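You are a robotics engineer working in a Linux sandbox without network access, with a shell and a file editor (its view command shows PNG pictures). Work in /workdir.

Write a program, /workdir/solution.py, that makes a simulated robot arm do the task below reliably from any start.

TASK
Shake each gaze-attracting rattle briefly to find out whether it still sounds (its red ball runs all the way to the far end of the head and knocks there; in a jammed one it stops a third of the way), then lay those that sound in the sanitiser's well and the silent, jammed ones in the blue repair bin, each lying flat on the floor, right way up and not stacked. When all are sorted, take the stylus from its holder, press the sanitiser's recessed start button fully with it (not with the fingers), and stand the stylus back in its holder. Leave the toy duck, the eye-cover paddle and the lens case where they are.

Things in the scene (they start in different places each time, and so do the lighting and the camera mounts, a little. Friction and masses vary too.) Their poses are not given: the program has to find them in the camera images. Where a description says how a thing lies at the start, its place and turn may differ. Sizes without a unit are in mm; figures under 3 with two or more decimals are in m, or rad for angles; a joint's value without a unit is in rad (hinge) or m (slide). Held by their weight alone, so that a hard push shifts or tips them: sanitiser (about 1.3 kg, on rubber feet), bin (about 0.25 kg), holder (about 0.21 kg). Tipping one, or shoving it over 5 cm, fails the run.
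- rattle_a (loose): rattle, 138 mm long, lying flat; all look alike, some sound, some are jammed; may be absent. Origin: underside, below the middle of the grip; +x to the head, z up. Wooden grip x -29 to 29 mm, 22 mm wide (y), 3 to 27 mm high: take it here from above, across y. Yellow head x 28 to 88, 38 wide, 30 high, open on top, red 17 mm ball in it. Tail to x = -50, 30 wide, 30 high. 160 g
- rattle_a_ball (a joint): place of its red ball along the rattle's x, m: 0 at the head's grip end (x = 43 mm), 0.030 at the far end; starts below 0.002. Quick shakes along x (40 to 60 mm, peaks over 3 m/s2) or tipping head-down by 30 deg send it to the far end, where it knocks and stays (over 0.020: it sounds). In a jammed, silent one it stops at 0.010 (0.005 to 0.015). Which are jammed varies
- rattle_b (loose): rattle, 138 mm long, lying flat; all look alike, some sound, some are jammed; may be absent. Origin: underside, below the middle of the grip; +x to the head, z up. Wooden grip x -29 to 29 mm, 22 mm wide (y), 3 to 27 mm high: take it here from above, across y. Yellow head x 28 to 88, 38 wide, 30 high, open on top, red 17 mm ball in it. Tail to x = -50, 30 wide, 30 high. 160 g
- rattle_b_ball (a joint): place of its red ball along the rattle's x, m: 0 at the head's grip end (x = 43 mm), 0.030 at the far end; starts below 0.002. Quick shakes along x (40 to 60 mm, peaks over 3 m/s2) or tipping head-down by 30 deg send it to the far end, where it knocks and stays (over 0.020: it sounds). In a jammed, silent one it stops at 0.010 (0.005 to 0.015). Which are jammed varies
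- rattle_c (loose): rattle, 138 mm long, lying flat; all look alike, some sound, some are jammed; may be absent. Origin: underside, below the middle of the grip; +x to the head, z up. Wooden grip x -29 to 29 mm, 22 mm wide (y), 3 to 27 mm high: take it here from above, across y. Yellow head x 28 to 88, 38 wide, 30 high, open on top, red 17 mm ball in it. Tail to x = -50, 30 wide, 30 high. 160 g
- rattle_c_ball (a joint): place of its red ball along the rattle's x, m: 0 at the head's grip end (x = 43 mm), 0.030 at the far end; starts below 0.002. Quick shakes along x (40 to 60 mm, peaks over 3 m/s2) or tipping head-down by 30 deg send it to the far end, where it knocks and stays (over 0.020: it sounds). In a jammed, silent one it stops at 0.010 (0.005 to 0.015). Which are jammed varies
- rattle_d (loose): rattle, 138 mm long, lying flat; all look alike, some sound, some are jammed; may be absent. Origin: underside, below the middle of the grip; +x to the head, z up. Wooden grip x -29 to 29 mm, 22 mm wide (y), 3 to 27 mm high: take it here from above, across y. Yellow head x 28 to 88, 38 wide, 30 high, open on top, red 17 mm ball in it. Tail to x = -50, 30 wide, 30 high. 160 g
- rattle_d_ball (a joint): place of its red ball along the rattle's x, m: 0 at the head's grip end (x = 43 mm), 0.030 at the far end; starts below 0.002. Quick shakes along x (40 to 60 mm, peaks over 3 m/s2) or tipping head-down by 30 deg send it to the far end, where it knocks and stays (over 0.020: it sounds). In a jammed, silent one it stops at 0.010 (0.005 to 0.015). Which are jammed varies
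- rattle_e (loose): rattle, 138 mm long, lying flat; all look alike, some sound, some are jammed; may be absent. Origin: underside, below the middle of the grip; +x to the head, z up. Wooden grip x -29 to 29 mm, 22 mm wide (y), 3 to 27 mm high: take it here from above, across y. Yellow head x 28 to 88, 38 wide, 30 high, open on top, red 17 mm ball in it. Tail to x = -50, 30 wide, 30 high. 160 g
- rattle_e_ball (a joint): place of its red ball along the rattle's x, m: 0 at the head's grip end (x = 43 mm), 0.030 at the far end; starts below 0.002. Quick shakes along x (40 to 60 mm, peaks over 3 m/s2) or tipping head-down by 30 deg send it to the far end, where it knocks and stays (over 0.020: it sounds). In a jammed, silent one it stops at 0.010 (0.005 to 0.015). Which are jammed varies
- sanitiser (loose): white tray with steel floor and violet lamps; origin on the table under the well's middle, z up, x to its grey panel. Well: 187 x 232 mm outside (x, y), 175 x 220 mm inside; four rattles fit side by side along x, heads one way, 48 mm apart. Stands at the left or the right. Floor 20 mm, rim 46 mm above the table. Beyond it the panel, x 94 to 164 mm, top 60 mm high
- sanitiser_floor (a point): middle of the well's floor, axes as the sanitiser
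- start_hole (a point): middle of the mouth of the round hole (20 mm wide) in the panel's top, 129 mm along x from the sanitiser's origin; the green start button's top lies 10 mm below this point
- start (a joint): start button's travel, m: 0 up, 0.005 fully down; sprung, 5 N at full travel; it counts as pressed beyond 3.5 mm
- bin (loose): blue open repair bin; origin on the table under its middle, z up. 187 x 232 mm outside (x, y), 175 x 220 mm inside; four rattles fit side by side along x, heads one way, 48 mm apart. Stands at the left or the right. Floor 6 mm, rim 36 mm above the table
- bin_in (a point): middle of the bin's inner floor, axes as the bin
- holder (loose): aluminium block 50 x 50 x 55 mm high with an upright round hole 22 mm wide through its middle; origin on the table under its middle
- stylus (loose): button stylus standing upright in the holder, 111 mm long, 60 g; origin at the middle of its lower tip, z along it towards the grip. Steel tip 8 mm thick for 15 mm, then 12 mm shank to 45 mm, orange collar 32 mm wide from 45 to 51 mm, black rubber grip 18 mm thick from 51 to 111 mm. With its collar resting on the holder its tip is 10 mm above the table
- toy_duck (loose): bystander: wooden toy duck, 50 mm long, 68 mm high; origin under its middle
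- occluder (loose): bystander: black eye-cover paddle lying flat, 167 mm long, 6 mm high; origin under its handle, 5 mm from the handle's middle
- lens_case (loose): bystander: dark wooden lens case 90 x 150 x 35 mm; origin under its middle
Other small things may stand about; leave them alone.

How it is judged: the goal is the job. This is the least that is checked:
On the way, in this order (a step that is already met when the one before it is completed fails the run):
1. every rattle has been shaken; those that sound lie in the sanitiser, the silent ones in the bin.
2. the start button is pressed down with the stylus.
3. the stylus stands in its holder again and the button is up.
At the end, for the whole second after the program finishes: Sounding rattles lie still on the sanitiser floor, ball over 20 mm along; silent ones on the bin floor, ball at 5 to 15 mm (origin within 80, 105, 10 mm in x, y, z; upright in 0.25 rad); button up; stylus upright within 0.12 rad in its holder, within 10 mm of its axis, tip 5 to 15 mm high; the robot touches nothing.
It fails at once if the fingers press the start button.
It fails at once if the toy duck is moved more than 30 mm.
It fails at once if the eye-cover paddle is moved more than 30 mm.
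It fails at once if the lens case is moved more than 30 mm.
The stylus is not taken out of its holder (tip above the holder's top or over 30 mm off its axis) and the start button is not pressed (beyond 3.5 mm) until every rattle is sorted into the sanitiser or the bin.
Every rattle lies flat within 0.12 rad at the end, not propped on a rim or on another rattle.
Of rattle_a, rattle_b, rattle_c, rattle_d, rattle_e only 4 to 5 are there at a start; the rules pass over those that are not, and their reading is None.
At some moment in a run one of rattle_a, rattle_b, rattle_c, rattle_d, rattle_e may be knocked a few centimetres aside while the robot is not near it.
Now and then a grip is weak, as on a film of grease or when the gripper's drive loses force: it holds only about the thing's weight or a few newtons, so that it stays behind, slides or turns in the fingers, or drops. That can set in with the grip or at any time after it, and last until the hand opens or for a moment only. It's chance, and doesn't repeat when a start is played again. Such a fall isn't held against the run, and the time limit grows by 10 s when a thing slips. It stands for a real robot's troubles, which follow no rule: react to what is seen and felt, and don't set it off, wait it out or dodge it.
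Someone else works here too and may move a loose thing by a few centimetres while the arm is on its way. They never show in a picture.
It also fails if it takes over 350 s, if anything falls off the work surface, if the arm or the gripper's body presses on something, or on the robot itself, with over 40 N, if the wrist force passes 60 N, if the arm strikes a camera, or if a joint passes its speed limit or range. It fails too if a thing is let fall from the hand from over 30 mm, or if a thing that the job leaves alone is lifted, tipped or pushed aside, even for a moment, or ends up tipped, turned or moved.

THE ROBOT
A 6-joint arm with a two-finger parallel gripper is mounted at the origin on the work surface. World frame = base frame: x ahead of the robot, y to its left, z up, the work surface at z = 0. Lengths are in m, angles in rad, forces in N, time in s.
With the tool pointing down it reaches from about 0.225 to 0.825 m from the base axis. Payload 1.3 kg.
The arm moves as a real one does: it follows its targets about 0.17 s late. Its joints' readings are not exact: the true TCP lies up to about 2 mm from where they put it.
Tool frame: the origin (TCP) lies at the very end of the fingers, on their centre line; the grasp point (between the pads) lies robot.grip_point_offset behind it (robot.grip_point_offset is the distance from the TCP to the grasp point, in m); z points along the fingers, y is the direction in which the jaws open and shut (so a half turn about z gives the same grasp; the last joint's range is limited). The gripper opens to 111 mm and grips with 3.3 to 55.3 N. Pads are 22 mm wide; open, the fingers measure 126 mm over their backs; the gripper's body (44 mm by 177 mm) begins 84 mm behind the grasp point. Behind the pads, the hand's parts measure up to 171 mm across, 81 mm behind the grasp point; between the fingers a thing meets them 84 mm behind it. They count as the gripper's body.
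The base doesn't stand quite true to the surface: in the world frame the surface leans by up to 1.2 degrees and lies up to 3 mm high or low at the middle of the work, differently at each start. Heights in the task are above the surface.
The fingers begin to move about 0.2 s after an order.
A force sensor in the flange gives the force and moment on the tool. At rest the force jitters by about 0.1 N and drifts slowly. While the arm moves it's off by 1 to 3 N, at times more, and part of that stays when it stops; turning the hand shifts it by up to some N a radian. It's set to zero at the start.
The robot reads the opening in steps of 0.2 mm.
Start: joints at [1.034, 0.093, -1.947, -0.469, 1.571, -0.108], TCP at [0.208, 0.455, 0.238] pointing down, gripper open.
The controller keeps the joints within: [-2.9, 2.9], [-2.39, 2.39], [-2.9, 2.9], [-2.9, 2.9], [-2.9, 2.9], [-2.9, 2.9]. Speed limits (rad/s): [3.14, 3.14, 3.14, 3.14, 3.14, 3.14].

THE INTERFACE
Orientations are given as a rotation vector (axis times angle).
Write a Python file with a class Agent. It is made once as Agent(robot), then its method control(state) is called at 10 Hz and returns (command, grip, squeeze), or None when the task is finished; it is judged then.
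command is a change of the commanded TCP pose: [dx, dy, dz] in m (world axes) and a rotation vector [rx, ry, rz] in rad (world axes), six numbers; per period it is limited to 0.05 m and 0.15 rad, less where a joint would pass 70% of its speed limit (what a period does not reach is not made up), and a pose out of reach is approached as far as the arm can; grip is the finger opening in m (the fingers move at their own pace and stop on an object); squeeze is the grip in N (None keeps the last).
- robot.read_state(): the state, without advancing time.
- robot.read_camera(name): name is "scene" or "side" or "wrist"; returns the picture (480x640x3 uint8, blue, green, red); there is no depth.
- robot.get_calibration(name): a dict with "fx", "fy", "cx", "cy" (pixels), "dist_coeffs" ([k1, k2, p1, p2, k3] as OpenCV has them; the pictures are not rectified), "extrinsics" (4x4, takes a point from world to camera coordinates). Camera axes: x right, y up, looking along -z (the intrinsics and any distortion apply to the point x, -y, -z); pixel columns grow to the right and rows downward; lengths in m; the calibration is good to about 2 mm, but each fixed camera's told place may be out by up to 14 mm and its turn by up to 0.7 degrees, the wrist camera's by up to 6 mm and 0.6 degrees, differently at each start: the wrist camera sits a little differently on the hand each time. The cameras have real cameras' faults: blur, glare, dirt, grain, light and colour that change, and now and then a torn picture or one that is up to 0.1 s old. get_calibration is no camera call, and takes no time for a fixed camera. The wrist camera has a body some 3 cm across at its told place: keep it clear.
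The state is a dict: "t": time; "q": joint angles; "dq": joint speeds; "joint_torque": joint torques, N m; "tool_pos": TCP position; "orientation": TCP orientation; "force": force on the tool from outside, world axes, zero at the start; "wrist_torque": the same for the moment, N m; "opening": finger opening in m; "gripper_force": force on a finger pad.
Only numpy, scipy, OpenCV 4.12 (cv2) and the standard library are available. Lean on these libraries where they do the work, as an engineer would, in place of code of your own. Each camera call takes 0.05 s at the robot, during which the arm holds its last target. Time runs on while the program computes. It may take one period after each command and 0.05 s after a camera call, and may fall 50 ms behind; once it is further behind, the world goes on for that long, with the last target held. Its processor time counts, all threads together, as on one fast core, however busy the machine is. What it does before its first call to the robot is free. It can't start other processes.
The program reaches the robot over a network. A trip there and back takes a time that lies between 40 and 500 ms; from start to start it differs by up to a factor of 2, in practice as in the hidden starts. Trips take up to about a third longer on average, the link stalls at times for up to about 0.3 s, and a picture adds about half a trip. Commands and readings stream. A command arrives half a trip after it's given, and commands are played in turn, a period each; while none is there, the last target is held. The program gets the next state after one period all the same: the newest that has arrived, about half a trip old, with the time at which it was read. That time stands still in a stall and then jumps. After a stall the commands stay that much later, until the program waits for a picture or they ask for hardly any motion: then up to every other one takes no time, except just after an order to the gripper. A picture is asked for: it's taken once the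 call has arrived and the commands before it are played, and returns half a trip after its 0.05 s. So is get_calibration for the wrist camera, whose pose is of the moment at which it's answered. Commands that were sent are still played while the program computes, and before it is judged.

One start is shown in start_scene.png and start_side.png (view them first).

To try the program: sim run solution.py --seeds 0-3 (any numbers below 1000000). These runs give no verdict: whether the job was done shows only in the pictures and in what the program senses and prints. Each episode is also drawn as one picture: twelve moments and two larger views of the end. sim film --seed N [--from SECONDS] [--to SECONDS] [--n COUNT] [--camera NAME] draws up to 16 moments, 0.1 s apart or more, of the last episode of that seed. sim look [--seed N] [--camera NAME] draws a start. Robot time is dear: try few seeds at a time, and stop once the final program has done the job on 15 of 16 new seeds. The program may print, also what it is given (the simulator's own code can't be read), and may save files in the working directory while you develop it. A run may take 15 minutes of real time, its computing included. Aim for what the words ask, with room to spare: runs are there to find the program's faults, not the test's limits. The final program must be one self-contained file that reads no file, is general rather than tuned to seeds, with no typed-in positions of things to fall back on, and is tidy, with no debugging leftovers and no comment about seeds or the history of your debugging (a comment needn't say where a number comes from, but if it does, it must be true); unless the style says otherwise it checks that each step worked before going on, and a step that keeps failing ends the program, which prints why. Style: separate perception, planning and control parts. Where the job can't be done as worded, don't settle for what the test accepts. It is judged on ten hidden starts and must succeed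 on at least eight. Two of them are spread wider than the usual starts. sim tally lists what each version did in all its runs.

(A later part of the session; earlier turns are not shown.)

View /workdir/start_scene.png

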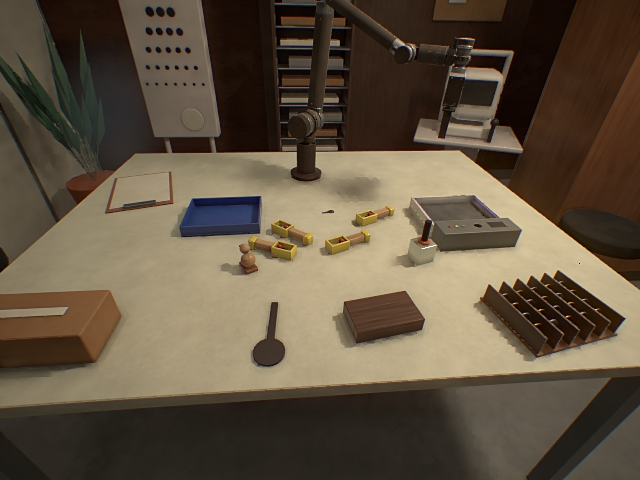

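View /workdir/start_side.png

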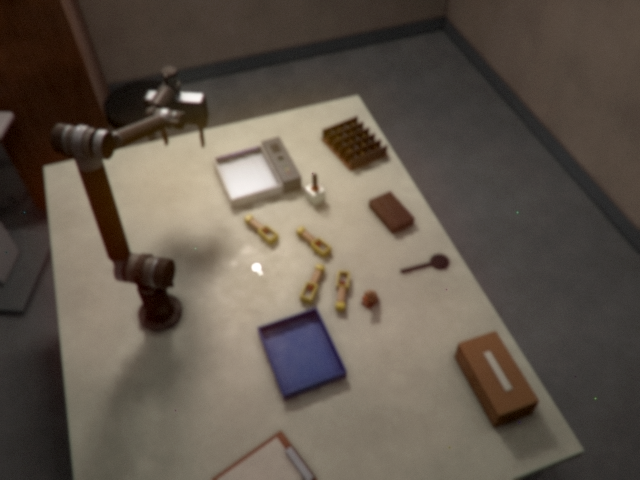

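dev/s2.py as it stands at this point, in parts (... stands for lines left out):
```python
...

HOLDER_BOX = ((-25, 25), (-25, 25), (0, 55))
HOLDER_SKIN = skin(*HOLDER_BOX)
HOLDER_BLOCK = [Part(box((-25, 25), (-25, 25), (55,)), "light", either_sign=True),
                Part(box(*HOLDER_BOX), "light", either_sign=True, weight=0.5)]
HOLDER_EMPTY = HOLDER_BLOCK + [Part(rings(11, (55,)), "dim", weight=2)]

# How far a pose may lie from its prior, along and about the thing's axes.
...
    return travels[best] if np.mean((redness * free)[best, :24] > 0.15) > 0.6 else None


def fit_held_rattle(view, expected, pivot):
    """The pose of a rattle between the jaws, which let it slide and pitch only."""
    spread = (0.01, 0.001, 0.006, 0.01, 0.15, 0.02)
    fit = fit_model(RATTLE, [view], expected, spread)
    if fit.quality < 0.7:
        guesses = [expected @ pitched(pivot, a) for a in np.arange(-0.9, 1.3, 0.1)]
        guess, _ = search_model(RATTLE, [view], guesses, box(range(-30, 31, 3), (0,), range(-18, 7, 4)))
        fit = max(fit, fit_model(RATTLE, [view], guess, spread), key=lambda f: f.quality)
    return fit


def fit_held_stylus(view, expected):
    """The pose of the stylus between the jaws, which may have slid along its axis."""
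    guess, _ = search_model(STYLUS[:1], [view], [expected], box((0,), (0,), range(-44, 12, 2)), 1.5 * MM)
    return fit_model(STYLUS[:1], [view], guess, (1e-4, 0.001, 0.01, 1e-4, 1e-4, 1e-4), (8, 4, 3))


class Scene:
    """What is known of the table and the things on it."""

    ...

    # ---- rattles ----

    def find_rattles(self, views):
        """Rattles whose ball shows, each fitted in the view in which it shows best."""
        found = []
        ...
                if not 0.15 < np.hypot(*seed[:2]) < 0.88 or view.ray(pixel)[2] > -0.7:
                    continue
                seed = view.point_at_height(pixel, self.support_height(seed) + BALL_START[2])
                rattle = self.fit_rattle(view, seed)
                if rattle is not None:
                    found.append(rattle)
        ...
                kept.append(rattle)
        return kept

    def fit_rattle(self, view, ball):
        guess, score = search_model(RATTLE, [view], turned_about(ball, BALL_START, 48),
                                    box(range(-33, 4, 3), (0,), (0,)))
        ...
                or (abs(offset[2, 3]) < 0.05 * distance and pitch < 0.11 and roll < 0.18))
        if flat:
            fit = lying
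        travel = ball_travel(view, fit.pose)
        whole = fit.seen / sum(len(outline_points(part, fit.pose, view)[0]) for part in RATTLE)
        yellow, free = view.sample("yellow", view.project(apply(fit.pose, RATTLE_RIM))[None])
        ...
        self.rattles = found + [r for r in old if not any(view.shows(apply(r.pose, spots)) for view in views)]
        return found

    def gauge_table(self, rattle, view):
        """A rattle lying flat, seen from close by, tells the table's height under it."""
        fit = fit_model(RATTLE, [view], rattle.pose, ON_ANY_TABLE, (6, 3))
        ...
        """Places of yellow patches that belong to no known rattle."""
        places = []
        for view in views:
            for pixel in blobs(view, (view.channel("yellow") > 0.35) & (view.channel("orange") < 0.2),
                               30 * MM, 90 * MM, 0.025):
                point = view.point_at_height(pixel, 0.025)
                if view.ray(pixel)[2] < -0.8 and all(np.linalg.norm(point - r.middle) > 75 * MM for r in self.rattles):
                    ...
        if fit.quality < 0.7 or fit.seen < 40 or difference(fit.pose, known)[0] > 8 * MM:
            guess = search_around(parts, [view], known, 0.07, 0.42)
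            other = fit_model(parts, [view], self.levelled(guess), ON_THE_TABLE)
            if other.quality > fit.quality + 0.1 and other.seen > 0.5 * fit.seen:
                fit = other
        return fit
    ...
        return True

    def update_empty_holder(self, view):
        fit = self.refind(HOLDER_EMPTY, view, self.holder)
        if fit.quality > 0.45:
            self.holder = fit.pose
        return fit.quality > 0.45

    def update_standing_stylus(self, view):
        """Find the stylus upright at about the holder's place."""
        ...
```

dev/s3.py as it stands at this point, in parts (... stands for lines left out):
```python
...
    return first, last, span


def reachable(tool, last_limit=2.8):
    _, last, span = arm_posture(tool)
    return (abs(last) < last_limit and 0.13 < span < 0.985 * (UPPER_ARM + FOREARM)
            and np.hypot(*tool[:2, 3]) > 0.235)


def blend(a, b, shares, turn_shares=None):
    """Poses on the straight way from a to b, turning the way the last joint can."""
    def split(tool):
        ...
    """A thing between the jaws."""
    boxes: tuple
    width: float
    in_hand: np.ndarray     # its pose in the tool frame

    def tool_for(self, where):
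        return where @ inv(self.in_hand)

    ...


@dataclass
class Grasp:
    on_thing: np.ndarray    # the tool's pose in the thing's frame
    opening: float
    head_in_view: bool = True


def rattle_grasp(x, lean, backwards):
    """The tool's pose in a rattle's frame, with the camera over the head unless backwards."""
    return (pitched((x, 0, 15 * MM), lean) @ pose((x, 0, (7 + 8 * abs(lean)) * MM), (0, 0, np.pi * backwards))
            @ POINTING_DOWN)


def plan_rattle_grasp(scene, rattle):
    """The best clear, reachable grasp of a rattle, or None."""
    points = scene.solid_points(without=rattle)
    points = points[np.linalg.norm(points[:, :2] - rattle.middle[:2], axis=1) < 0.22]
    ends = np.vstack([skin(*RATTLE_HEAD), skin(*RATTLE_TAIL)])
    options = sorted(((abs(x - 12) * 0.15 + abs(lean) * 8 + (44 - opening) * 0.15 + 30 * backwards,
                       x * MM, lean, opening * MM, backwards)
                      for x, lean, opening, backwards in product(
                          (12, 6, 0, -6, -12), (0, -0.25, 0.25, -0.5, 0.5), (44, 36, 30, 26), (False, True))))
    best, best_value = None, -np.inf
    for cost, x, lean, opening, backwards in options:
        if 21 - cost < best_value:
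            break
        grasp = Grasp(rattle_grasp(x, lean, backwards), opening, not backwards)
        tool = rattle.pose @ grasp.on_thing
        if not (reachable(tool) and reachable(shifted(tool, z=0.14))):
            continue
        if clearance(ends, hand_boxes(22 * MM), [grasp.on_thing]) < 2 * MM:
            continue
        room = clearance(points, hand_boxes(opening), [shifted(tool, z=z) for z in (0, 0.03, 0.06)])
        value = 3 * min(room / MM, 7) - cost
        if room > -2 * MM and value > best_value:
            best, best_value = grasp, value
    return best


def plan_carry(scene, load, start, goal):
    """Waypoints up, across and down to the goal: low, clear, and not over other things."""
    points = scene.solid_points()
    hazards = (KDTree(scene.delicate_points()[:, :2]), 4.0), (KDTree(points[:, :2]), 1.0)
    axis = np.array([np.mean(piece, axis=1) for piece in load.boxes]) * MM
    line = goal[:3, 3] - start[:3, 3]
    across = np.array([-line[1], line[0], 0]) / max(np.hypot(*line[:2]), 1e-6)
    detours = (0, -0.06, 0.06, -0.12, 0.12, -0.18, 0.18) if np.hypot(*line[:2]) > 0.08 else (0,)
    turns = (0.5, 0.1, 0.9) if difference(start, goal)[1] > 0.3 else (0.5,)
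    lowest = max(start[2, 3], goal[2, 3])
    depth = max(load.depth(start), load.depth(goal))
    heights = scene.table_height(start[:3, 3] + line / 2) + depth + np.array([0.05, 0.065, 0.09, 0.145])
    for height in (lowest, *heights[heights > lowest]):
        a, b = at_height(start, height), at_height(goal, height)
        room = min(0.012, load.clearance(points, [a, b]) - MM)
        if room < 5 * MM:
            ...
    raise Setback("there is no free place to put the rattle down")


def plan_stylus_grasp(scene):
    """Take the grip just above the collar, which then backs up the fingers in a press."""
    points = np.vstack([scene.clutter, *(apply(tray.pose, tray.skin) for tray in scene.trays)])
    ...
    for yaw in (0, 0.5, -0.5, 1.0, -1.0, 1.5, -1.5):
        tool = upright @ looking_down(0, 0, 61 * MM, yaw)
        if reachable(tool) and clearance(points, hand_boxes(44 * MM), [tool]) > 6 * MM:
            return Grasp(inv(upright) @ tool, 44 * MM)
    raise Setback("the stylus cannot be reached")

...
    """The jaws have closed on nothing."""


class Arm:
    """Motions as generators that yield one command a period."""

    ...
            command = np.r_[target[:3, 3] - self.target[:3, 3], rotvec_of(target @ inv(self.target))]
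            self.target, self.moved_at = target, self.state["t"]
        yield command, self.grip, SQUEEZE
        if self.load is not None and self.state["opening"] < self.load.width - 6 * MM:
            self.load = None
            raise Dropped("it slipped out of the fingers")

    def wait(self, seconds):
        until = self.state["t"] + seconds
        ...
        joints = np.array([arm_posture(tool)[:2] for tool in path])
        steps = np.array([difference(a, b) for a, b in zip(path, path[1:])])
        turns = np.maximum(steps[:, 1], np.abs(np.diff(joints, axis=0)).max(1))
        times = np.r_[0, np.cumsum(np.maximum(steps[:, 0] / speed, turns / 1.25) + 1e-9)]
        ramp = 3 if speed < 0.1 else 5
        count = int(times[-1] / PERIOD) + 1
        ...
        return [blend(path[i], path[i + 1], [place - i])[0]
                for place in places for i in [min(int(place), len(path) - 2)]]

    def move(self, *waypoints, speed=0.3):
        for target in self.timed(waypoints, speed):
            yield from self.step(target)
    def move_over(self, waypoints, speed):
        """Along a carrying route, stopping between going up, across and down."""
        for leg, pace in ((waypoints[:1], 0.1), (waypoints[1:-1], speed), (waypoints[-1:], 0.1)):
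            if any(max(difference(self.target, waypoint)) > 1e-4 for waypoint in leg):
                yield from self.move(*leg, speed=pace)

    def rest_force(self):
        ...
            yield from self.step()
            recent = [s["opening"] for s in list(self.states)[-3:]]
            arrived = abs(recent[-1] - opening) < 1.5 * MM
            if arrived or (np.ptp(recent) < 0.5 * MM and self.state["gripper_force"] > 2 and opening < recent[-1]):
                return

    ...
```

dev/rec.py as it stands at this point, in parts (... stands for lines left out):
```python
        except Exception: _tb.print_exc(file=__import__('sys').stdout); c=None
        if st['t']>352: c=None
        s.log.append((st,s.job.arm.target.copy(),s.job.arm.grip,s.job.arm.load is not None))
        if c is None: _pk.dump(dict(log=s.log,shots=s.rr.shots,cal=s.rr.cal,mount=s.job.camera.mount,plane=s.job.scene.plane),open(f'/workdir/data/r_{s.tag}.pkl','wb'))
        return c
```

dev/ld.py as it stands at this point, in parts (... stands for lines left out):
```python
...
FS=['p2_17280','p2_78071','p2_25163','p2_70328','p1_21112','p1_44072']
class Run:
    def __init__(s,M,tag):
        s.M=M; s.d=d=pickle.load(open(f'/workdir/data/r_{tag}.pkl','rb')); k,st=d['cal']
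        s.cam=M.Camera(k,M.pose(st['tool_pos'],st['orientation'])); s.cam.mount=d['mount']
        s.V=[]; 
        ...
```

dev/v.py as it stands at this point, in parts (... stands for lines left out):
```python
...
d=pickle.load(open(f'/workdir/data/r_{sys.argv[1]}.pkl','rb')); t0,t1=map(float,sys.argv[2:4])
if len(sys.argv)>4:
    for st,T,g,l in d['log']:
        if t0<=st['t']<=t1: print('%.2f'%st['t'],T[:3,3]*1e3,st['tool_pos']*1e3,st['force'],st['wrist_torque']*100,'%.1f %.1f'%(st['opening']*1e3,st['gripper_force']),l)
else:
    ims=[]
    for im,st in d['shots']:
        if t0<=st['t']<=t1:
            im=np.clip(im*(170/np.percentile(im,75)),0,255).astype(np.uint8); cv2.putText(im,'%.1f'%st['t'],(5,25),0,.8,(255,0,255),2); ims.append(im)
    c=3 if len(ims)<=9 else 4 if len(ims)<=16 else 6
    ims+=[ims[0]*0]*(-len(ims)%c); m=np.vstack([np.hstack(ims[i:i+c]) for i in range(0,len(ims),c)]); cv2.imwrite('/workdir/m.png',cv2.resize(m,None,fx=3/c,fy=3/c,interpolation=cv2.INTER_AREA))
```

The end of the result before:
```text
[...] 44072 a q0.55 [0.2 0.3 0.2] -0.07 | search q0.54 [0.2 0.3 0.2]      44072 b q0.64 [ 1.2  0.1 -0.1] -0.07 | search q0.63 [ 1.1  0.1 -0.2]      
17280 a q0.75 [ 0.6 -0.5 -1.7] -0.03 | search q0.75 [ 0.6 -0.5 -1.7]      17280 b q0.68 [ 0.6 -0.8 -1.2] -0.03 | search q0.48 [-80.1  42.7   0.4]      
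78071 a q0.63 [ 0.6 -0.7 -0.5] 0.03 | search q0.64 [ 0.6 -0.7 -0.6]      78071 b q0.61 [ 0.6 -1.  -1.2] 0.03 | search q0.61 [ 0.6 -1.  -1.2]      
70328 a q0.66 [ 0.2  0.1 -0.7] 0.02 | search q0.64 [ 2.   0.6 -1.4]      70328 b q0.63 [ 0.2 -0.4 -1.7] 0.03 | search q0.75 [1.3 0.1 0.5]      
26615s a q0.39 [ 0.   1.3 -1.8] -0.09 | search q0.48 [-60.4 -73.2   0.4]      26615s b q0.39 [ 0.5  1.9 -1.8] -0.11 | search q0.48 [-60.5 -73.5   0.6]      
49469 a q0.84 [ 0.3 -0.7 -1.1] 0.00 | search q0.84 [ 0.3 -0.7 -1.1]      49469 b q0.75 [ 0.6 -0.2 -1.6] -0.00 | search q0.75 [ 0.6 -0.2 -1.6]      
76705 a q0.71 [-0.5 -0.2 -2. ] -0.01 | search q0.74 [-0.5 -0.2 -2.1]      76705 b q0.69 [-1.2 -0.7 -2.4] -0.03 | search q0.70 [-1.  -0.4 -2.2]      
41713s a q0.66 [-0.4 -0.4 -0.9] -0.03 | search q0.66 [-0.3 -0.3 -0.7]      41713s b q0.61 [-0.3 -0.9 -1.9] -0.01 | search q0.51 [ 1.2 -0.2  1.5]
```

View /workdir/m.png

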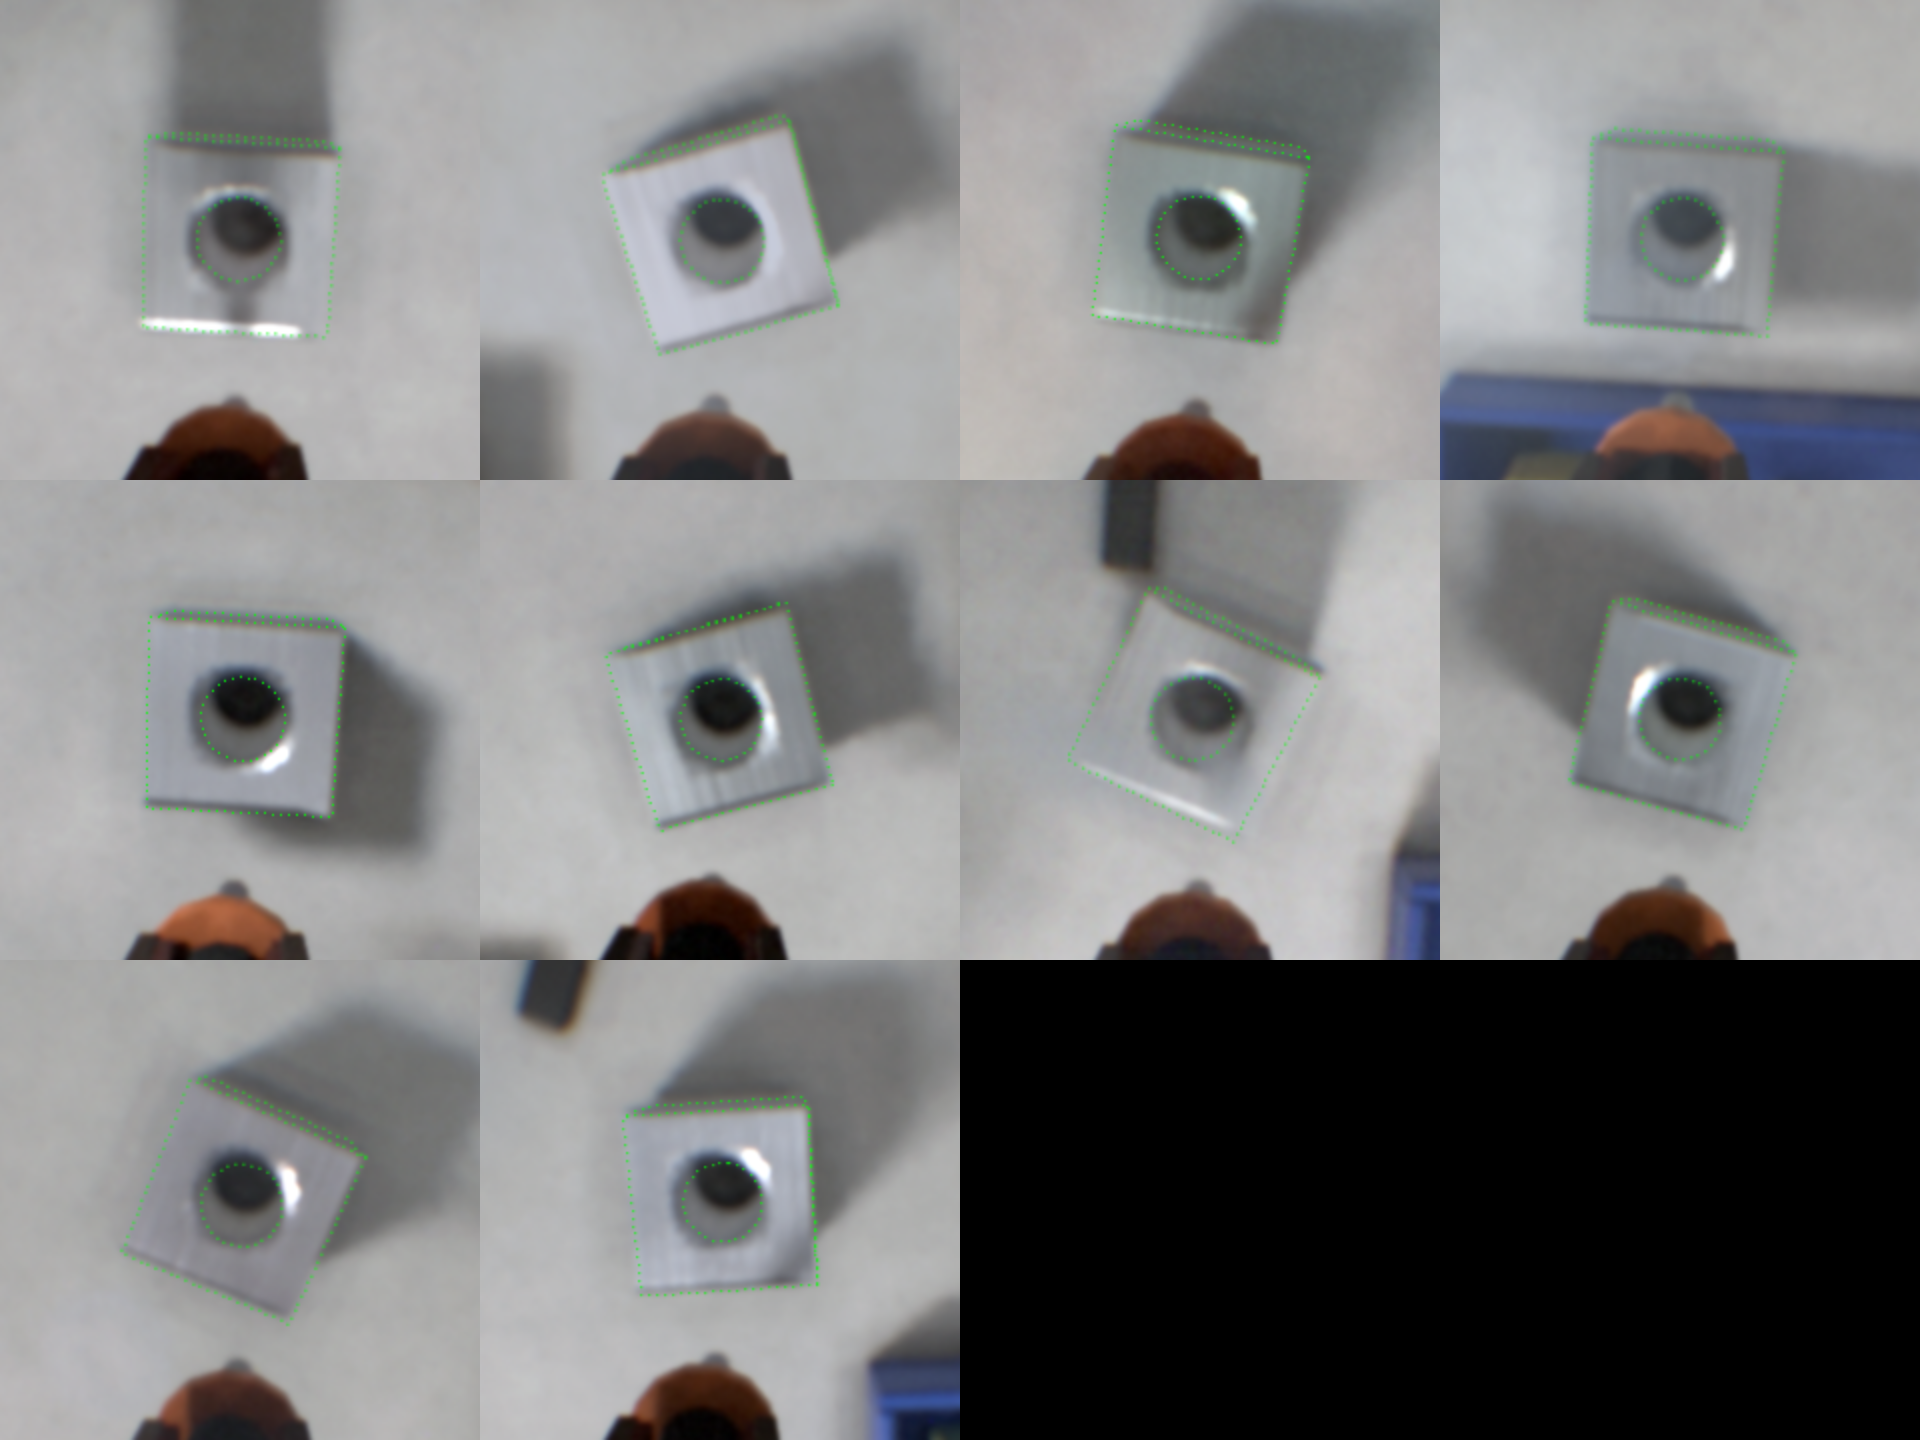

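```bash
cd /workdir; cat > dev/weak.py <<'E'
import pickle,glob,sys,numpy as np
n=0
for f in sys.argv[1:] or glob.glob('/workdir/data/r_*.pkl'):
    try: L=pickle.load(open(f,'rb'))['log']
    except Exception: continue
    t0=None;ev=[]
    for st,T,g,l in L:
        if l and t0 is None: t0=st['t'];n+=1;ev=[]
        if l and st['gripper_force']<28: ev.append((round(st['t']-t0,1),round(st['gripper_force'],1)))
        if not l and t0 is not None:
            if ev: print(f[-10:],'t0 %.1f held %.1f open %.0f'%(t0,st['t']-t0,st['opening']*1e3),len(ev),ev[:3],ev[-1])
            t0=None
print(n,'grips')
E
python3 dev/weak.py
```

```text
_95712.pkl t0 53.6 held 18.5 open 22 2 [(0.3, 10.9), (0.4, 10.2)] (0.4, 10.2)
41713s.pkl t0 66.2 held 2.0 open 3 12 [(0.8, 12.1), (0.9, 11.0), (1.0, 10.9)] (1.9, 12.5)
41713s.pkl t0 191.9 held 17.9 open 22 16 [(0.5, 22.5), (0.6, 21.9), (0.7, 21.9)] (2.0, 21.9)
_49469.pkl t0 70.8 held 1.0 open 6 10 [(0.0, 14.2), (0.1, 3.6), (0.2, 3.5)] (0.9, 3.5)
26615s.pkl t0 109.7 held 1.0 open 9 9 [(0.1, 7.1), (0.2, 6.9), (0.3, 6.8)] (0.9, 6.8)
26615s.pkl t0 124.0 held 1.0 open 15 10 [(0.0, 11.4), (0.1, 11.2), (0.2, 11.2)] (0.9, 11.2)
_78071.pkl t0 175.6 held 22.7 open 17 97 [(1.3, 23.3), (1.4, 23.0), (1.5, 23.0)] (11.6, 23.0)
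73 grips
```

```bash
cd /workdir; python3 - <<'E'
import sys; sys.path.insert(0,'dev')
from sub import sub
sub('dev/s2.py',[
('''HOLDER_BLOCK = [Part(box((-25, 25), (-25, 25), (55,)), "light", either_sign=True),''','''HOLDER_BLOCK = [Part(box((-24.3, 24.3), (-24.3, 24.3), (55,)), "light", either_sign=True),'''),
('Part(rings(11, (55,)), "dim", weight=2)]','Part(rings(12.3, (55,)), "dim", weight=2)]      # the mouth is chamfered'),
(('def fit_held_rattle','def fit_held_stylus'),'''def fit_held_rattle(view, expected, pivot):
    """The fit of a rattle between the jaws, and whether it clearly differs from the expected."""
    firm = fit_model(RATTLE, [view], expected, (0.001, 0.001, 0.001, 0.005, 0.01, 0.02), (4, 3))
    spread = (0.01, 0.001, 0.006, 0.01, 0.15, 0.02)      # it can slide and pitch only
    loose = fit_model(RATTLE, [view], expected, spread)
    if loose.quality < 0.7:
        guesses = [expected @ pitched(pivot, a) for a in np.arange(-0.9, 1.3, 0.1)]
        guess, _ = search_model(RATTLE, [view], guesses, box(range(-30, 31, 3), (0,), range(-18, 7, 4)))
        loose = max(loose, fit_model(RATTLE, [view], guess, spread), key=lambda fit: fit.quality)
    change = inv(expected) @ loose.pose
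    slide = apply(change, pivot) - pivot
    large = abs(slide[0]) > 4 * MM or slide[2] < -8 * MM or abs(rotvec_of(change)[1]) > 0.08
    if large and loose.quality > 0.7 and (loose.quality > firm.quality + 0.15 or abs(slide[0]) > 4 * MM):
        return loose, True
    return firm, False


'''),
('def find_rattles(self, views):','def find_rattles(self, views, least_seen=0.6):'),
('self.fit_rattle(view, seed)','self.fit_rattle(view, seed, least_seen)'),
(('    def fit_rattle','    def gauge_table'),'''    def fit_rattle(self, view, ball, least_seen):
        """The rattle around a red ball, if enough of one shows there."""
        guess, score = search_model(RATTLE, [view], turned_about(ball, BALL_START, 48),
                                    box(range(-33, 4, 3), (0,), (0,)))
        if score < 0.22:
            return None
        fit = fit_model(RATTLE, [view], guess, ANYHOW, (16, 8, 4, 3))
        middle = apply(fit.pose, RATTLE_MIDDLE)
        resting = self.level(fit.pose[:3, 3], yaw_of(fit.pose), self.support_height(middle))
        lying = fit_model(RATTLE, [view], resting, ON_THE_TABLE, (8, 4, 3))
        seen = fit.seen / sum(len(outline_points(part, fit.pose, view)[0]) for part in RATTLE)
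        offset = inv(resting) @ fit.pose
        roll, pitch, _ = np.abs(rotvec_of(offset))
        close = abs(offset[2, 3]) < 0.05 * np.linalg.norm(middle - view.eye[:3, 3])
        flat = seen < 0.6 or lying.quality > fit.quality - 0.03 or (close and pitch < 0.11 and roll < 0.18)
        if flat:
            fit = lying
        travel = ball_travel(view, fit.pose)
        rim = view.project(apply(fit.pose, RATTLE_RIM))[None]
        yellow, free = view.sample("yellow", rim)
        looks_right = (yellow > 0.13) & (yellow > view.sample("orange", rim)[0]) & (view.sample("dark", rim)[0] < -0.3)
        if fit.quality < 0.6 or seen < least_seen or travel is None or np.sum(looks_right) < 0.75 * np.sum(free):
            return None
        return Rattle(fit.pose, travel, bool(flat), fit.quality * seen)

    def update_rattles(self, views, least_seen=0.6):
        """Take over the rattles in these views and forget those that should show and do not."""
        found = self.find_rattles(views, least_seen)
        fresh, old, confirmed = list(found), list(self.rattles), []
        for new, earlier in sorted(product(found, old), key=lambda p: np.linalg.norm(p[0].middle - p[1].middle)):
            if new in fresh and earlier in old and np.linalg.norm(new.middle - earlier.middle) < 45 * MM:
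                fresh.remove(new)
                old.remove(earlier)
                distance, angle = difference(new.pose, earlier.pose)
                glimpse = new.quality < 0.5 < earlier.quality and distance < 6 * MM and angle < 0.1
                confirmed.append(earlier if glimpse else new)
        spots = box((-50, 0, 43, 88), (-15, 15), (30,))
        hidden = [r for r in old if not any(view.shows(apply(r.pose, spots)) for view in views)]
        self.rattles = confirmed + fresh + hidden
        return confirmed + fresh

'''),
('''            if other.quality > fit.quality + 0.1 and other.seen > 0.5 * fit.seen:''','''            if other.quality > max(fit.quality + 0.15, 0.55) and other.seen > 0.5 * fit.seen:'''),
('''        fit = self.refind(HOLDER_EMPTY, view, self.holder)
''','''        coloured = (view.channel("warm") > 0.25) | (view.channel("blue") > 0.2)
        view.free[binary_dilation(coloured, iterations=8)] = 0
        fit = self.refind(HOLDER_EMPTY, view, self.holder)
'''),
('''        if fit.quality > 0.45:
            self.holder = fit.pose
        return fit.quality > 0.45
''','''        if fit.quality > 0.5 and fit.seen > 120:
            self.holder = fit.pose
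'''),
('''(view.channel("yellow") > 0.35) & (view.channel("orange") < 0.2),
''','''(view.channel("yellow") > 0.3) & (view.channel("orange") < 0.2)
                               & (view.channel("dark") < -0.4),
'''),
])
sub('dev/s3.py',[
('def reachable(tool, last_limit=2.8):','def reachable(tool, last_limit=2.82):'),
('def blend(a','''def upright_at(tool, z):
    """The pose straight down at a height over this one, turned as like it as the last joint allows."""
    upright = looking_down(*tool[:2, 3], z, yaw_of(tool))
    last = arm_posture(upright)[1]
    return upright @ pose(rotvec=(0, 0, np.clip(last, -2.8, 2.8) - last))


def blend(a'''),
('''    in_hand: np.ndarray     # its pose in the tool frame
''','''    in_hand: np.ndarray     # its pose in the tool frame
    watched: bool = True    # whether a weak grip is still to be reported
'''),
(('class Grasp:','def rattle_grasp'),'''class Grasp:
    on_thing: np.ndarray    # the tool's pose in the thing's frame while the jaws are open
    in_hand: np.ndarray     # the thing's pose in the tool frame once they have closed
    opening: float
    head_in_view: bool = True


'''),
(('def plan_rattle_grasp','def plan_carry'),'''def plan_rattle_grasp(scene, rattle):
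    """The best clear, reachable grasp of a rattle, or None.

    Where the last joint cannot turn far enough, the closing jaws turn the rattle the rest of
    the way; failing that it is taken backwards.
    """
    points = scene.solid_points(without=rattle)
    points = points[np.linalg.norm(points[:, :2] - rattle.middle[:2], axis=1) < 0.22]
    ends = np.vstack([skin(*RATTLE_HEAD), skin(*RATTLE_TAIL)])
    ways = [(0, False)]
    if not reachable(rattle.pose @ rattle_grasp(0, 0, False), 2.75):
        ways += [(0, True)] + [(side * twist, False) for side in (1, -1) for twist in (0.1, 0.18, 0.26, 0.34)]
    options = sorted((0.15 * abs(x - 12) + 8 * abs(lean) + 0.15 * (44 - opening) + 30 * backwards + 20 * abs(twist),
                      x * MM, lean, opening * MM, twist, backwards)
                     for x, lean, opening, (twist, backwards) in product(
                         (12, 6, 0, -6, -12), (0, -0.25, 0.25, -0.5, 0.5), (44, 36, 30, 26), ways))
    best, best_value = None, -np.inf
    for cost, x, lean, opening, twist, backwards in options:
        if 21 - cost < best_value:
            break
        closed = rattle_grasp(x, lean, backwards)
        swing = pose((x, 0, 0), (0, 0, twist)) @ pose((-x, 0, 0))
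        tool = rattle.pose @ swing @ closed
        if twist and (lean or opening < 40 * MM):
            continue
        if not (reachable(tool) and reachable(shifted(tool, z=0.14))):
            continue
        if min(clearance(ends, hand_boxes(22 * MM), [closed]),
               clearance(ends, hand_boxes(opening), [swing @ closed])) < 2 * MM:
            continue
        if twist and clearance(points, RATTLE_BOXES, [rattle.pose @ swing]) < 10 * MM:
            continue
        room = clearance(points, hand_boxes(opening), [shifted(tool, z=z) for z in (0, 0.03, 0.06)])
        value = 3 * min(room / MM, 7) - cost
        if room > -2 * MM and value > best_value:
            best, best_value = Grasp(swing @ closed, inv(closed), opening, not backwards), value
    return best


'''),
('return Grasp(inv(upright) @ tool, 44 * MM)','return Grasp(inv(upright) @ tool, inv(tool) @ upright, 44 * MM)'),
('def plan_stylus_grasp','''def plan_straight_down(scene, load, tool):
    """The tool pose at which the load would rest on what is right below, or None if cluttered."""
    middle = apply(tool @ load.in_hand, RATTLE_MIDDLE)
    goal = at_height(tool, scene.support_height(middle) + load.depth(tool))
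    clear = clearance(scene.solid_points(), load.boxes, [goal @ load.in_hand]) > -MM
    return goal if clear else None


def plan_stylus_grasp'''),
('''class Arm:''','''class Weakened(Setback):
    """The pads press much less than they were told to."""


class Arm:'''),
('''        if self.load is not None and self.state["opening"] < self.load.width - 6 * MM:
            self.load = None
            raise Dropped("it slipped out of the fingers")
''','''        self.watch_grip()

    def watch_grip(self):
        if self.load is None:
            return
        if self.state["opening"] < self.load.width - 6 * MM:
            self.load = None
            raise Dropped("it slipped out of the fingers")
        pressure = max(state["gripper_force"] for state in list(self.states)[-2:])
        if self.load.watched and pressure < 0.6 * SQUEEZE:
            self.load.watched = False
            raise Weakened(f"the grip has weakened to {pressure:.0f} N")
'''),
('self.state["gripper_force"] > 2 and','self.state["gripper_force"] > 0.2 and'),
('def move(self, *waypoints, speed=0.3)','def move(self, *waypoints, speed=0.35)'),
('turns / 1.25','turns / 1.35'),
('''            if any(max(difference(self.target, waypoint)) > 1e-4 for waypoint in leg):
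''','''            if any(max(difference(self.target, waypoint)) > 1e-3 for waypoint in leg):
'''),
('''    lowest = max(start[2, 3], goal[2, 3])
''','''    lowest = max(start[2, 3], goal[2, 3])
    if np.hypot(*line[:2]) < 3 * MM and difference(start, goal)[1] < 0.03:
        return [at_height(goal, lowest), goal]
'''),
])
sub('dev/s4.py',[
('speed=0.33','speed=0.38'),
('''    def survey(self):
        views = []
        stations = survey_poses()
        if self.arm.target[1, 3] < 0:
            stations = stations[4::-1] + stations[5:]
        for station in stations:
            views.append((yield from self.look_from(station, 0.111)))
        return views
''','''    def survey(self, stations):
        views = []
        for station in stations:
            views.append((yield from self.look_from(station, 0.111)))
        return views
'''),
('''        views = yield from self.survey()
        if calibrate''','''        views = yield from self.survey(survey_poses())
        if calibrate'''),
(('    def sort_rattles','    def sort_rattle('),'''    def sort_rattles(self):
        """Deal with the rattles one by one until a fresh look shows all of them sorted."""
        expected = max(len(self.scene.rattles), FEWEST_RATTLES)
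        for round_number in range(TRIES):
            yield from self.work_off_rattles()
            thorough = round_number > 0 or len(self.scene.rattles) != expected
            strays = yield from self.review(thorough)
            count = len(self.scene.rattles)
            if count >= (FEWEST_RATTLES if thorough else expected) and not self.unsorted() and not strays:
                self.report(f"all {count} rattles are sorted")
                return
            self.report(f"{count} rattles in sight, {len(self.unsorted())} unsorted, "
                        f"{len(strays)} unexplained yellow patches")
        raise Failure("not all rattles could be found lying right way up")

    def work_off_rattles(self):
        troubled = []       # places of setbacks since the last success: other rattles go first
        while self.unsorted():
            here = self.arm.target[:3, 3]
            rattle = min(self.unsorted(), key=lambda r: np.linalg.norm(r.middle - here) + sum(
                np.linalg.norm(r.middle - place) < 0.03 for place in troubled[1:]))
            try:
                yield from self.sort_rattle(rattle)
                troubled = []
            except Setback as setback:
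                self.report(f"sorting a rattle: {setback}")
                troubled.append(rattle.middle)
                yield from self.attempt("recovering", self.recover)
                if len(troubled) > TRIES + 1:
                    raise Failure(f"sorting keeps failing, lastly because {setback}") from None

    def review(self, thorough):
        """Look afresh into both trays and over the table; return places of unexplained yellow."""
        scene = self.scene
        near, far = sorted(scene.trays, key=lambda tray: difference(tray.pose, self.arm.target)[0])
        yield from self.attempt(f"checking the {near.name}", self.inspect_tray, near)
        views = yield from self.survey([s for s in survey_poses() if thorough or abs(s[1, 3]) < 0.1])
        in_trays = [r for r in scene.rattles if any(tray.covers(r.middle) for tray in scene.trays)]
        scene.rattles = in_trays + [r for r in scene.find_rattles(views)
                                    if not any(tray.covers(r.middle) for tray in scene.trays)]
        yield from self.attempt(f"checking the {far.name}", self.inspect_tray, far)
        return scene.stray_yellow(views)

    def recover(self):
        """After a setback: put down what is still held, and look at what lies below."""
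        arm, scene = self.arm, self.scene
        if arm.load is not None:
            below = plan_straight_down(scene, arm.load, arm.target)
            if below is None:
                yield from self.put_aside()
            else:
                scene.rattles.append(Rattle(below @ arm.load.in_hand, None, True, 0.0))
                yield from arm.probe(shifted(below, z=MM), 0.06, 6.0)
                yield from arm.release(32 * MM)
        yield from arm.set_jaws(max(arm.grip, 30 * MM))
        view = yield from self.look_from(upright_at(arm.pose, self.travel_height(arm.pose) + 0.03), 0.111)
        scene.update_rattles([view])

'''),
(('        tool = rattle.pose @ rattle_grasp(0, 0, False)','        rattle = self.sight_rattle(rattle, view)\n        for'),'''        tool = rattle.pose @ rattle_grasp(0, 0, False)
        view = yield from self.look_from(upright_at(tool, self.travel_height(tool)), 0.08)
'''),
('''            yield from arm.move(at_height(arm.target, over[2, 3]), over, hover, speed=0.2)
''','''            if arm.target[2, 3] < over[2, 3] - 0.01:
                yield from arm.move(at_height(arm.target, over[2, 3]))
            yield from arm.move(over, hover, speed=0.25)
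'''),
('''        yield from arm.move(shifted(tool, z=0.04), speed=0.1)
        if (yield from arm.probe(tool, 0.04, 6.0, zero))''','''        if (yield from arm.probe([shifted(tool, z=0.04), tool], 0.05, 6.0, zero))'''),
('''        yield from arm.take(Load(RATTLE_BOXES, 22 * MM, inv(grasp.on_thing)))
        arm.load.in_hand[:3, 3] += (inv(arm.pose) @ tool)[:3, 3] * (1, 0, 1)
''','''        shortfall = (inv(arm.pose) @ tool)[:3, 3] * (1, 0, 1)
        yield from arm.take(Load(RATTLE_BOXES, 22 * MM, pose(shortfall) @ grasp.in_hand))
'''),
('''        if (yield from arm.probe([shifted(tool, z=0.04), tool], 0.05, 6.0, zero))''','''        yield from arm.move(at_height(tool, arm.target[2, 3] - 0.005) if grasp.head_in_view else shifted(tool, z=0.05))
        if (yield from arm.probe(tool, 0.05, 6.0, zero))'''),
('''        yield from arm.move(at_height(tool, arm.target[2, 3] - 0.005) if grasp.head_in_view else shifted(tool, z=0.05))
''','''        yield from arm.move(shifted(tool, z=0.04), speed=0.09 if grasp.head_in_view else 0.2)
'''),
(('            fit = fit_held_rattle(view','        travel = ball_travel'),'''            fit, slipped = fit_held_rattle(view, view.tool @ load.in_hand, pivot)
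            if fit.quality > 0.45:
                break
        else:
            raise Setback("the rattle is not seen in the hand")
        change = inv(view.tool @ load.in_hand) @ fit.pose
        self.report(f"DBG held {change[:3, 3] / MM} {rotvec_of(change)[1]:.2f} q{fit.quality:.2f} {slipped}")
        if slipped:
            load.in_hand = inv(view.tool) @ fit.pose
'''),
('0.06 * tray.pose[:3, 1]','0.085 * tray.pose[:3, 1]'),
('''            scene.update_rattles([view])
            planned''','''            scene.update_rattles([view], least_seen=0.3)
            planned'''),
('yield from self.put_down(where, 30 * MM)','yield from self.put_down(where, 30 * MM, 16 * MM)'),
('yield from self.put_down(where, 40 * MM)','yield from self.put_down(where, 40 * MM, 28 * MM)'),
('def put_down(self, where, opening):','def put_down(self, where, opening, tolerance):'),
('tool[2, 3] + 12 * MM:','tool[2, 3] + tolerance:'),
('''        yield from self.carry(at_height(tool, arm.target[2, 3]))
''','''        yield from arm.move(at_height(tool, arm.target[2, 3]), speed=0.09)
'''),
('shifted(tool, z=7 * MM), 0.035, 5.0','shifted(tool, z=6 * MM), 0.04, 5.0'),('shifted(tool, z=-6 * MM), 0.012','shifted(tool, z=-6 * MM), 0.015'),
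('Load(STYLUS_BOXES, 18 * MM, inv(grasp.on_thing))','Load(STYLUS_BOXES, 18 * MM, grasp.in_hand)'),
(('''        scene.stylus = None
        view = yield''','    def check_held_stylus'),'''        try:
            view = yield from self.look()
            self.stylus_as_seen = inv(view.tool) @ fit_held_stylus(view, view.tool @ grasp.in_hand).pose
            yield from arm.move(tool @ pose((0, 0, -0.07)), speed=0.06)
            yield from self.check_held_stylus()
        except Weakened:
            yield from arm.probe(tool, 0.08, 4.0)
            yield from arm.release(44 * MM)
            raise
        arm.load.watched = False    # away from the holder there is nowhere to stand it
        scene.stylus = None

'''),
('''            seen = update((yield from self.check_held_stylus()))
            self.report(f"DBG aim {seen} {(mouth() - aim) / MM}")
            if seen and np''','''            update((yield from self.check_held_stylus()))
            self.report(f"DBG aim {(mouth() - aim) / MM}")
            if np'''),
('''            stopped = yield from arm.probe(shifted(above, z=-0.028 - depth), 0.011, force)
''','''            zero = arm.rest_force()
            stopped = yield from arm.probe(shifted(above, z=-depth), 0.025, force + 2, zero)
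            if not stopped:
                stopped = yield from arm.probe(shifted(above, z=-0.028 - depth), 0.011, force, zero)
'''),
('''        self.report(f"DBG {(inv(h)''','''        self.report(f"DBG end {(inv(h)'''),
('''        yield from arm.set_jaws(max(arm.grip, 30 * MM))
''','''        yield from arm.set_jaws(max(arm.grip, 30 * MM))
'''),
('''        if self.arm.load is None:
            yield from self.take_stylus()''','''        if self.arm.load is None:
            yield from self.arm.set_jaws(44 * MM)
            yield from self.take_stylus()'''),
])
sub('dev/rec.py',[("shots=s.rr.shots","shots=[(cv2.imencode('.png',a)[1],b) for a,b in s.rr.shots]")])
for f,k in (('dev/ld.py',"        k,st=d['cal']"),):
    pass
sub('dev/ld.py',[("        for im,st in d['shots']:\n","        for im,st in d['shots']:\n            if im.ndim<3: im=cv2.imdecode(im,1)\n")])
sub('dev/v.py',[("        if t0<=st['t']<=t1:\n            im=","        if t0<=st['t']<=t1:\n            if im.ndim<3: im=cv2.imdecode(im,1)\n            im=")])
E
sh dev/mk.sh; python3 dev/b4.py | cut -c1-90; cat > dev/b5.py <<'E'
import sys; sys.path.insert(0,'dev')
import per as M; from per import *; from ld import *
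np.set_printoptions(precision=1)
for tag in sys.argv[1:]:
    r=Run(M,tag); sc=Scene(); sc.discover(r.V[:6]); sc.plane=r.d['plane']; print(tag,len(sc.rattles),sc.stray_yellow(r.V[:6]))
    import time;t=time.time();G=[plan_rattle_grasp(sc,x) for x in sc.rattles]
    print('  grasps',[g and (round(g.on_thing[0,3]*1e3),round(yaw_of(g.on_thing),2),g.opening) for g in G],time.time()-t)
    for v in r.V[6:]:
        if .020<v.opening<.024:
            E=v.tool@inv(rattle_grasp(.012,0,False)); f,s=fit_held_rattle(v,E,np.array((.012,0,.015)))
            txt='   %.1f q%.2f %s %s %s'%(v.t,f.quality,s,(inv(E)@f.pose)[:3,3]*1e3,ball_travel(v,f.pose))
            for p in RATTLE_BOXES: v.cover(apply(f.pose,box(*p)))
            for tr in sc.trays:
                if tr.covers(v.tool[:3,3]): txt+=str([(round(apply(inv(tr.pose),x.middle)[1]*1e3),round(float(yaw_of(inv(tr.pose)@x.pose)),2),round(float(x.quality),2),x.flat) for x in sc.find_rattles([v],.3) if tr.covers(x.middle)])
            print(txt)
E
python3 dev/b5.py 95712 41713s 78071 21112
```

```text
25163 a q0.70 [-1.1  0.3 -0.7] -0.07 | search q0.70 [-1.1  0.3 -0.7]      25163 b q0.62 [ 
21112 a q0.84 [ 0.1  0.1 -0.2] -0.02 | search q0.84 [ 0.1  0.1 -0.1]      21112 b q0.70 [ 
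44072 a q0.78 [-0.2  0.   0.8] -0.05 | search q0.77 [-0.3  0.   0.7]      44072 b q0.64 [ 
17280 a q0.93 [ 0.4 -0.  -0.7] -0.03 | search q0.94 [ 0.4 -0.  -0.7]      17280 b q0.68 [ 
78071 a q0.69 [ 0.6 -0.4  0.3] 0.02 | search q0.68 [ 0.6 -0.4  0.3]      78071 b q0.61 [ 0
70328 a q0.78 [-0.5  0.5 -0.4] 0.03 | search q0.78 [-0.5  0.5 -0.4]      70328 b q0.63 [ 0
26615s a q0.64 [-0.5  0.1 -0.7] -0.04 | search q0.42 [-60.6 -74.5   0.3]      26615s b q0.
49469 a q0.83 [ 0.4 -0.9  0.2] -0.00 | search q0.83 [ 0.4 -0.9  0.2]      49469 b q0.75 [ 
76705 a q0.85 [-0.2 -0.1 -0.2] -0.02 | search q0.85 [-0.2 -0.1 -0.2]      76705 b q0.69 [-
41713s a q0.76 [0.1 0.3 1.6] -0.01 | search q0.76 [0.1 0.2 1.5]      41713s b q0.61 [-0.3 
95712 5 []
  grasps [(12, np.float64(0.0), 0.044), (12, np.float64(0.0), 0.044), (12, np.float64(0.0), 0.044), (12, np.float64(0.0), 0.044), (12, np.float64(0.0), 0.044)] 0.01600360870361328
   31.7 q0.98 False [-0.3  0.1 -0.8] 0.03
   37.6 q0.98 False [ 0.7 -0.   0.6] 0.03[]
   57.7 q0.98 False [ 0.5 -0.3 -0.2] 0.031
   61.8 q0.98 False [ 1.2 -0.3  0.4] 0.03[]
   63.9 q0.88 False [ 1.2 -0.5  0.6] 0.03[(13, 0.04, 0.4, True)]
   86.3 q0.94 False [ 0.4 -0.1  0.2] 0.0305
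   90.0 q0.88 False [ 1.  -0.2  0.3] 0.03[]
   92.2 q0.98 False [ 1.  -0.2  0.3] 0.03[(16, 0.07, 0.74, True)]
   109.7 q0.96 False [ 0.2 -0.3  1.2] 0.031
   114.2 q0.96 False [ 0.8 -0.1  1.7] 0.03[(-70, 0.0, 0.91, True)]
   114.6 q0.97 False [ 0.7 -0.1  1.7] 0.03[(-70, -0.0, 0.91, True)]
   117.1 q0.98 False [0.8 0.  2. ] 0.03[(17, 0.07, 0.69, True)]
   135.6 q0.98 False [ 0.2 -0.1  0.9] 0.031
   157.4 q0.86 False [-0.4  0.2  0.6] 0.0305[(-70, -0.0, 0.89, True)]
   159.2 q0.87 False [-0.1 -0.2  0.7] 0.03[(-73, -0.0, 0.46, True), (70, -0.01, 0.44, True)]
   161.2 q0.98 False [-0.2 -0.1  0.3] 0.03[(-73, -0.01, 0.71, True)]
   179.1 q0.99 False [-0.1  0.1  0.1] 0.0105
   181.9 q0.99 False [-0.1  0.1  0.1] 0.01
   186.0 q0.97 False [0.9 0.  0.3] 0.01[]
   205.2 q0.98 False [ 0.4 -0.1  1. ] 0.0305
   210.9 q0.35 False [1.2 0.4 0.8] 0.03[(-73, -0.01, 0.49, True), (72, -3.13, 0.28, True)]
   213.5 q0.37 False [ 0.4 -0.3 -0. ] 0.0305[(-22, 0.01, 0.66, True), (-69, -0.0, 0.66, True), (75, -0.0, 0.44, True)]
41713s 5 []
  grasps [(6, np.float64(-0.34), 0.044), (12, np.float64(0.0), 0.044), (6, np.float64(0.18), 0.044), (12, np.float64(0.0), 0.044), (12, np.float64(-0.1), 0.044)] 0.04560041427612305
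   47.0 q0.96 False [-1.  -0.   1.5] 0.031
   47.6 q0.97 False [-1.  -0.1  1.5] 0.031
   52.4 q0.83 False [ 0.5 -0.5  0.3] 0.0285[]
   83.5 q0.94 False [0.1 0.2 1.6] 0.0115
   86.4 q0.95 False [0.1 0.1 1.5] 0.011
   91.5 q0.96 False [0.  0.6 1.1] 0.011[]
   123.5 q0.96 False [ 0.1 -0.3  0.8] 0.031
   128.6 q0.86 False [-0.8 -0.4  0.8] 0.031[]
   130.9 q0.90 False [-0.3 -0.3  0.1] 0.0305[(-26, -0.01, 0.74, True)]
   161.7 q0.98 False [ 0.5 -0.2  0.5] 0.0115
   165.4 q0.98 False [ 0.5 -0.1  0.4] 0.0115
   171.6 q0.69 False [0.3 0.7 0.4] 0.0115[]
   174.0 q0.98 False [ 0.3  0.3 -0.3] 0.011[]
   196.4 q1.00 True [-1.9 -0.  -1.6] 0.0305
   202.7 q0.64 False [-0.4 -0.2 -0.4] 0.031[(26, 0.04, 0.44, True)]
   205.9 q0.83 False [ 0.5 -0.2 -1. ] 0.03[(-26, 0.03, 0.4, True)]
78071 4 [array([0.4, 0. , 0. ])]
  grasps [(12, np.float64(0.0), 0.044), (12, np.float64(0.0), 0.044), (12, np.float64(0.0), 0.044), (12, np.float64(0.0), 0.044)] 0.012092828750610352
   26.5 q0.98 False [-0.2 -0.2  0.2] 0.003
   28.9 q0.98 False [-0.2 -0.2  0.2] 0.0105
   31.4 q0.99 False [-0.1 -0.3  0.3] 0.0105
   34.8 q0.98 False [ 0.4 -0.2  0.8] 0.01[]
   50.2 q0.98 False [-0.5 -0.   0.2] 0.001
   52.9 q0.98 False [-0.5  0.   0.2] 0.0105
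   55.5 q0.97 False [-0.5  0.   0.2] 0.0105
   59.1 q0.87 False [ 0.2 -0.   1. ] 0.0105[]
   59.5 q0.91 False [ 0.1 -0.1  1.1] 0.0105[]
   78.7 q0.99 False [ 0.1 -0.4  0.5] 0.011
   81.0 q0.99 False [ 0.1 -0.4  0.6] 0.011
   81.3 q0.99 False [ 0.1 -0.4  0.5] 0.011
   83.8 q1.00 False [ 0.1 -0.4  0.5] 0.011
   87.7 q0.99 False [ 0.5 -0.   0.9] 0.0105[(-28, -0.34, 0.86, True)]
   104.5 q1.00 False [ 0.2 -0.1  0.2] 0.0015
   107.3 q1.00 False [ 0.2 -0.1  0.2] 0.03
   113.7 q1.00 False [0.8 0.1 1. ] 0.0305[]
   129.4 q0.98 False [-0.7 -0.2  0.3] 0.001
   132.4 q1.00 False [-0.7 -0.1  0.3] 0.03
   133.5 q1.00 False [-0.7 -0.1  0.3] 0.0305
   141.4 q0.93 False [0.1 0.3 1.4] 0.03[(19, -0.01, 0.54, True)]
21112 4 []
  grasps [(12, np.float64(0.0), 0.044), (12, np.float64(0.0), 0.044), (12, np.float64(0.0), 0.044), (12, np.float64(0.0), 0.044)] 0.012816429138183594
   25.3 q0.96 False [-0.5  0.3  1. ] 0.0015
   27.7 q0.97 False [-0.4  0.2  1. ] 0.011
   30.4 q0.96 False [-0.5  0.2  1. ] 0.011
   34.0 q0.95 False [-0.2  0.8  1.5] 0.011[]
   49.8 q0.98 False [-0.7 -0.1  0.7] 0.0025
   53.8 q0.97 False [-0.7  0.   0.7] 0.011
   57.3 q0.97 False [-0.7 -0.   0.7] 0.011
   63.3 q0.94 False [-0.4  0.8  1.5] 0.011[]
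   65.3 q0.62 False [-0.6  0.1 -0. ] 0.0105[]
   81.6 q0.96 False [-0.2  0.2  0.5] 0.0015
   84.9 q0.98 False [-0.2  0.3  0.5] 0.0105
   88.1 q0.96 False [-0.2  0.2  0.5] 0.0105
   93.2 q0.99 False [0.1 0.8 1.5] 0.011[(-24, -0.01, 0.57, True)]
   110.6 q0.96 False [-0.1  0.   1. ] 0.002
   113.4 q0.96 False [-0.2  0.   1. ] 0.0305
   117.7 q0.90 False [-0.3 -0.3  0.3] 0.031[]
```

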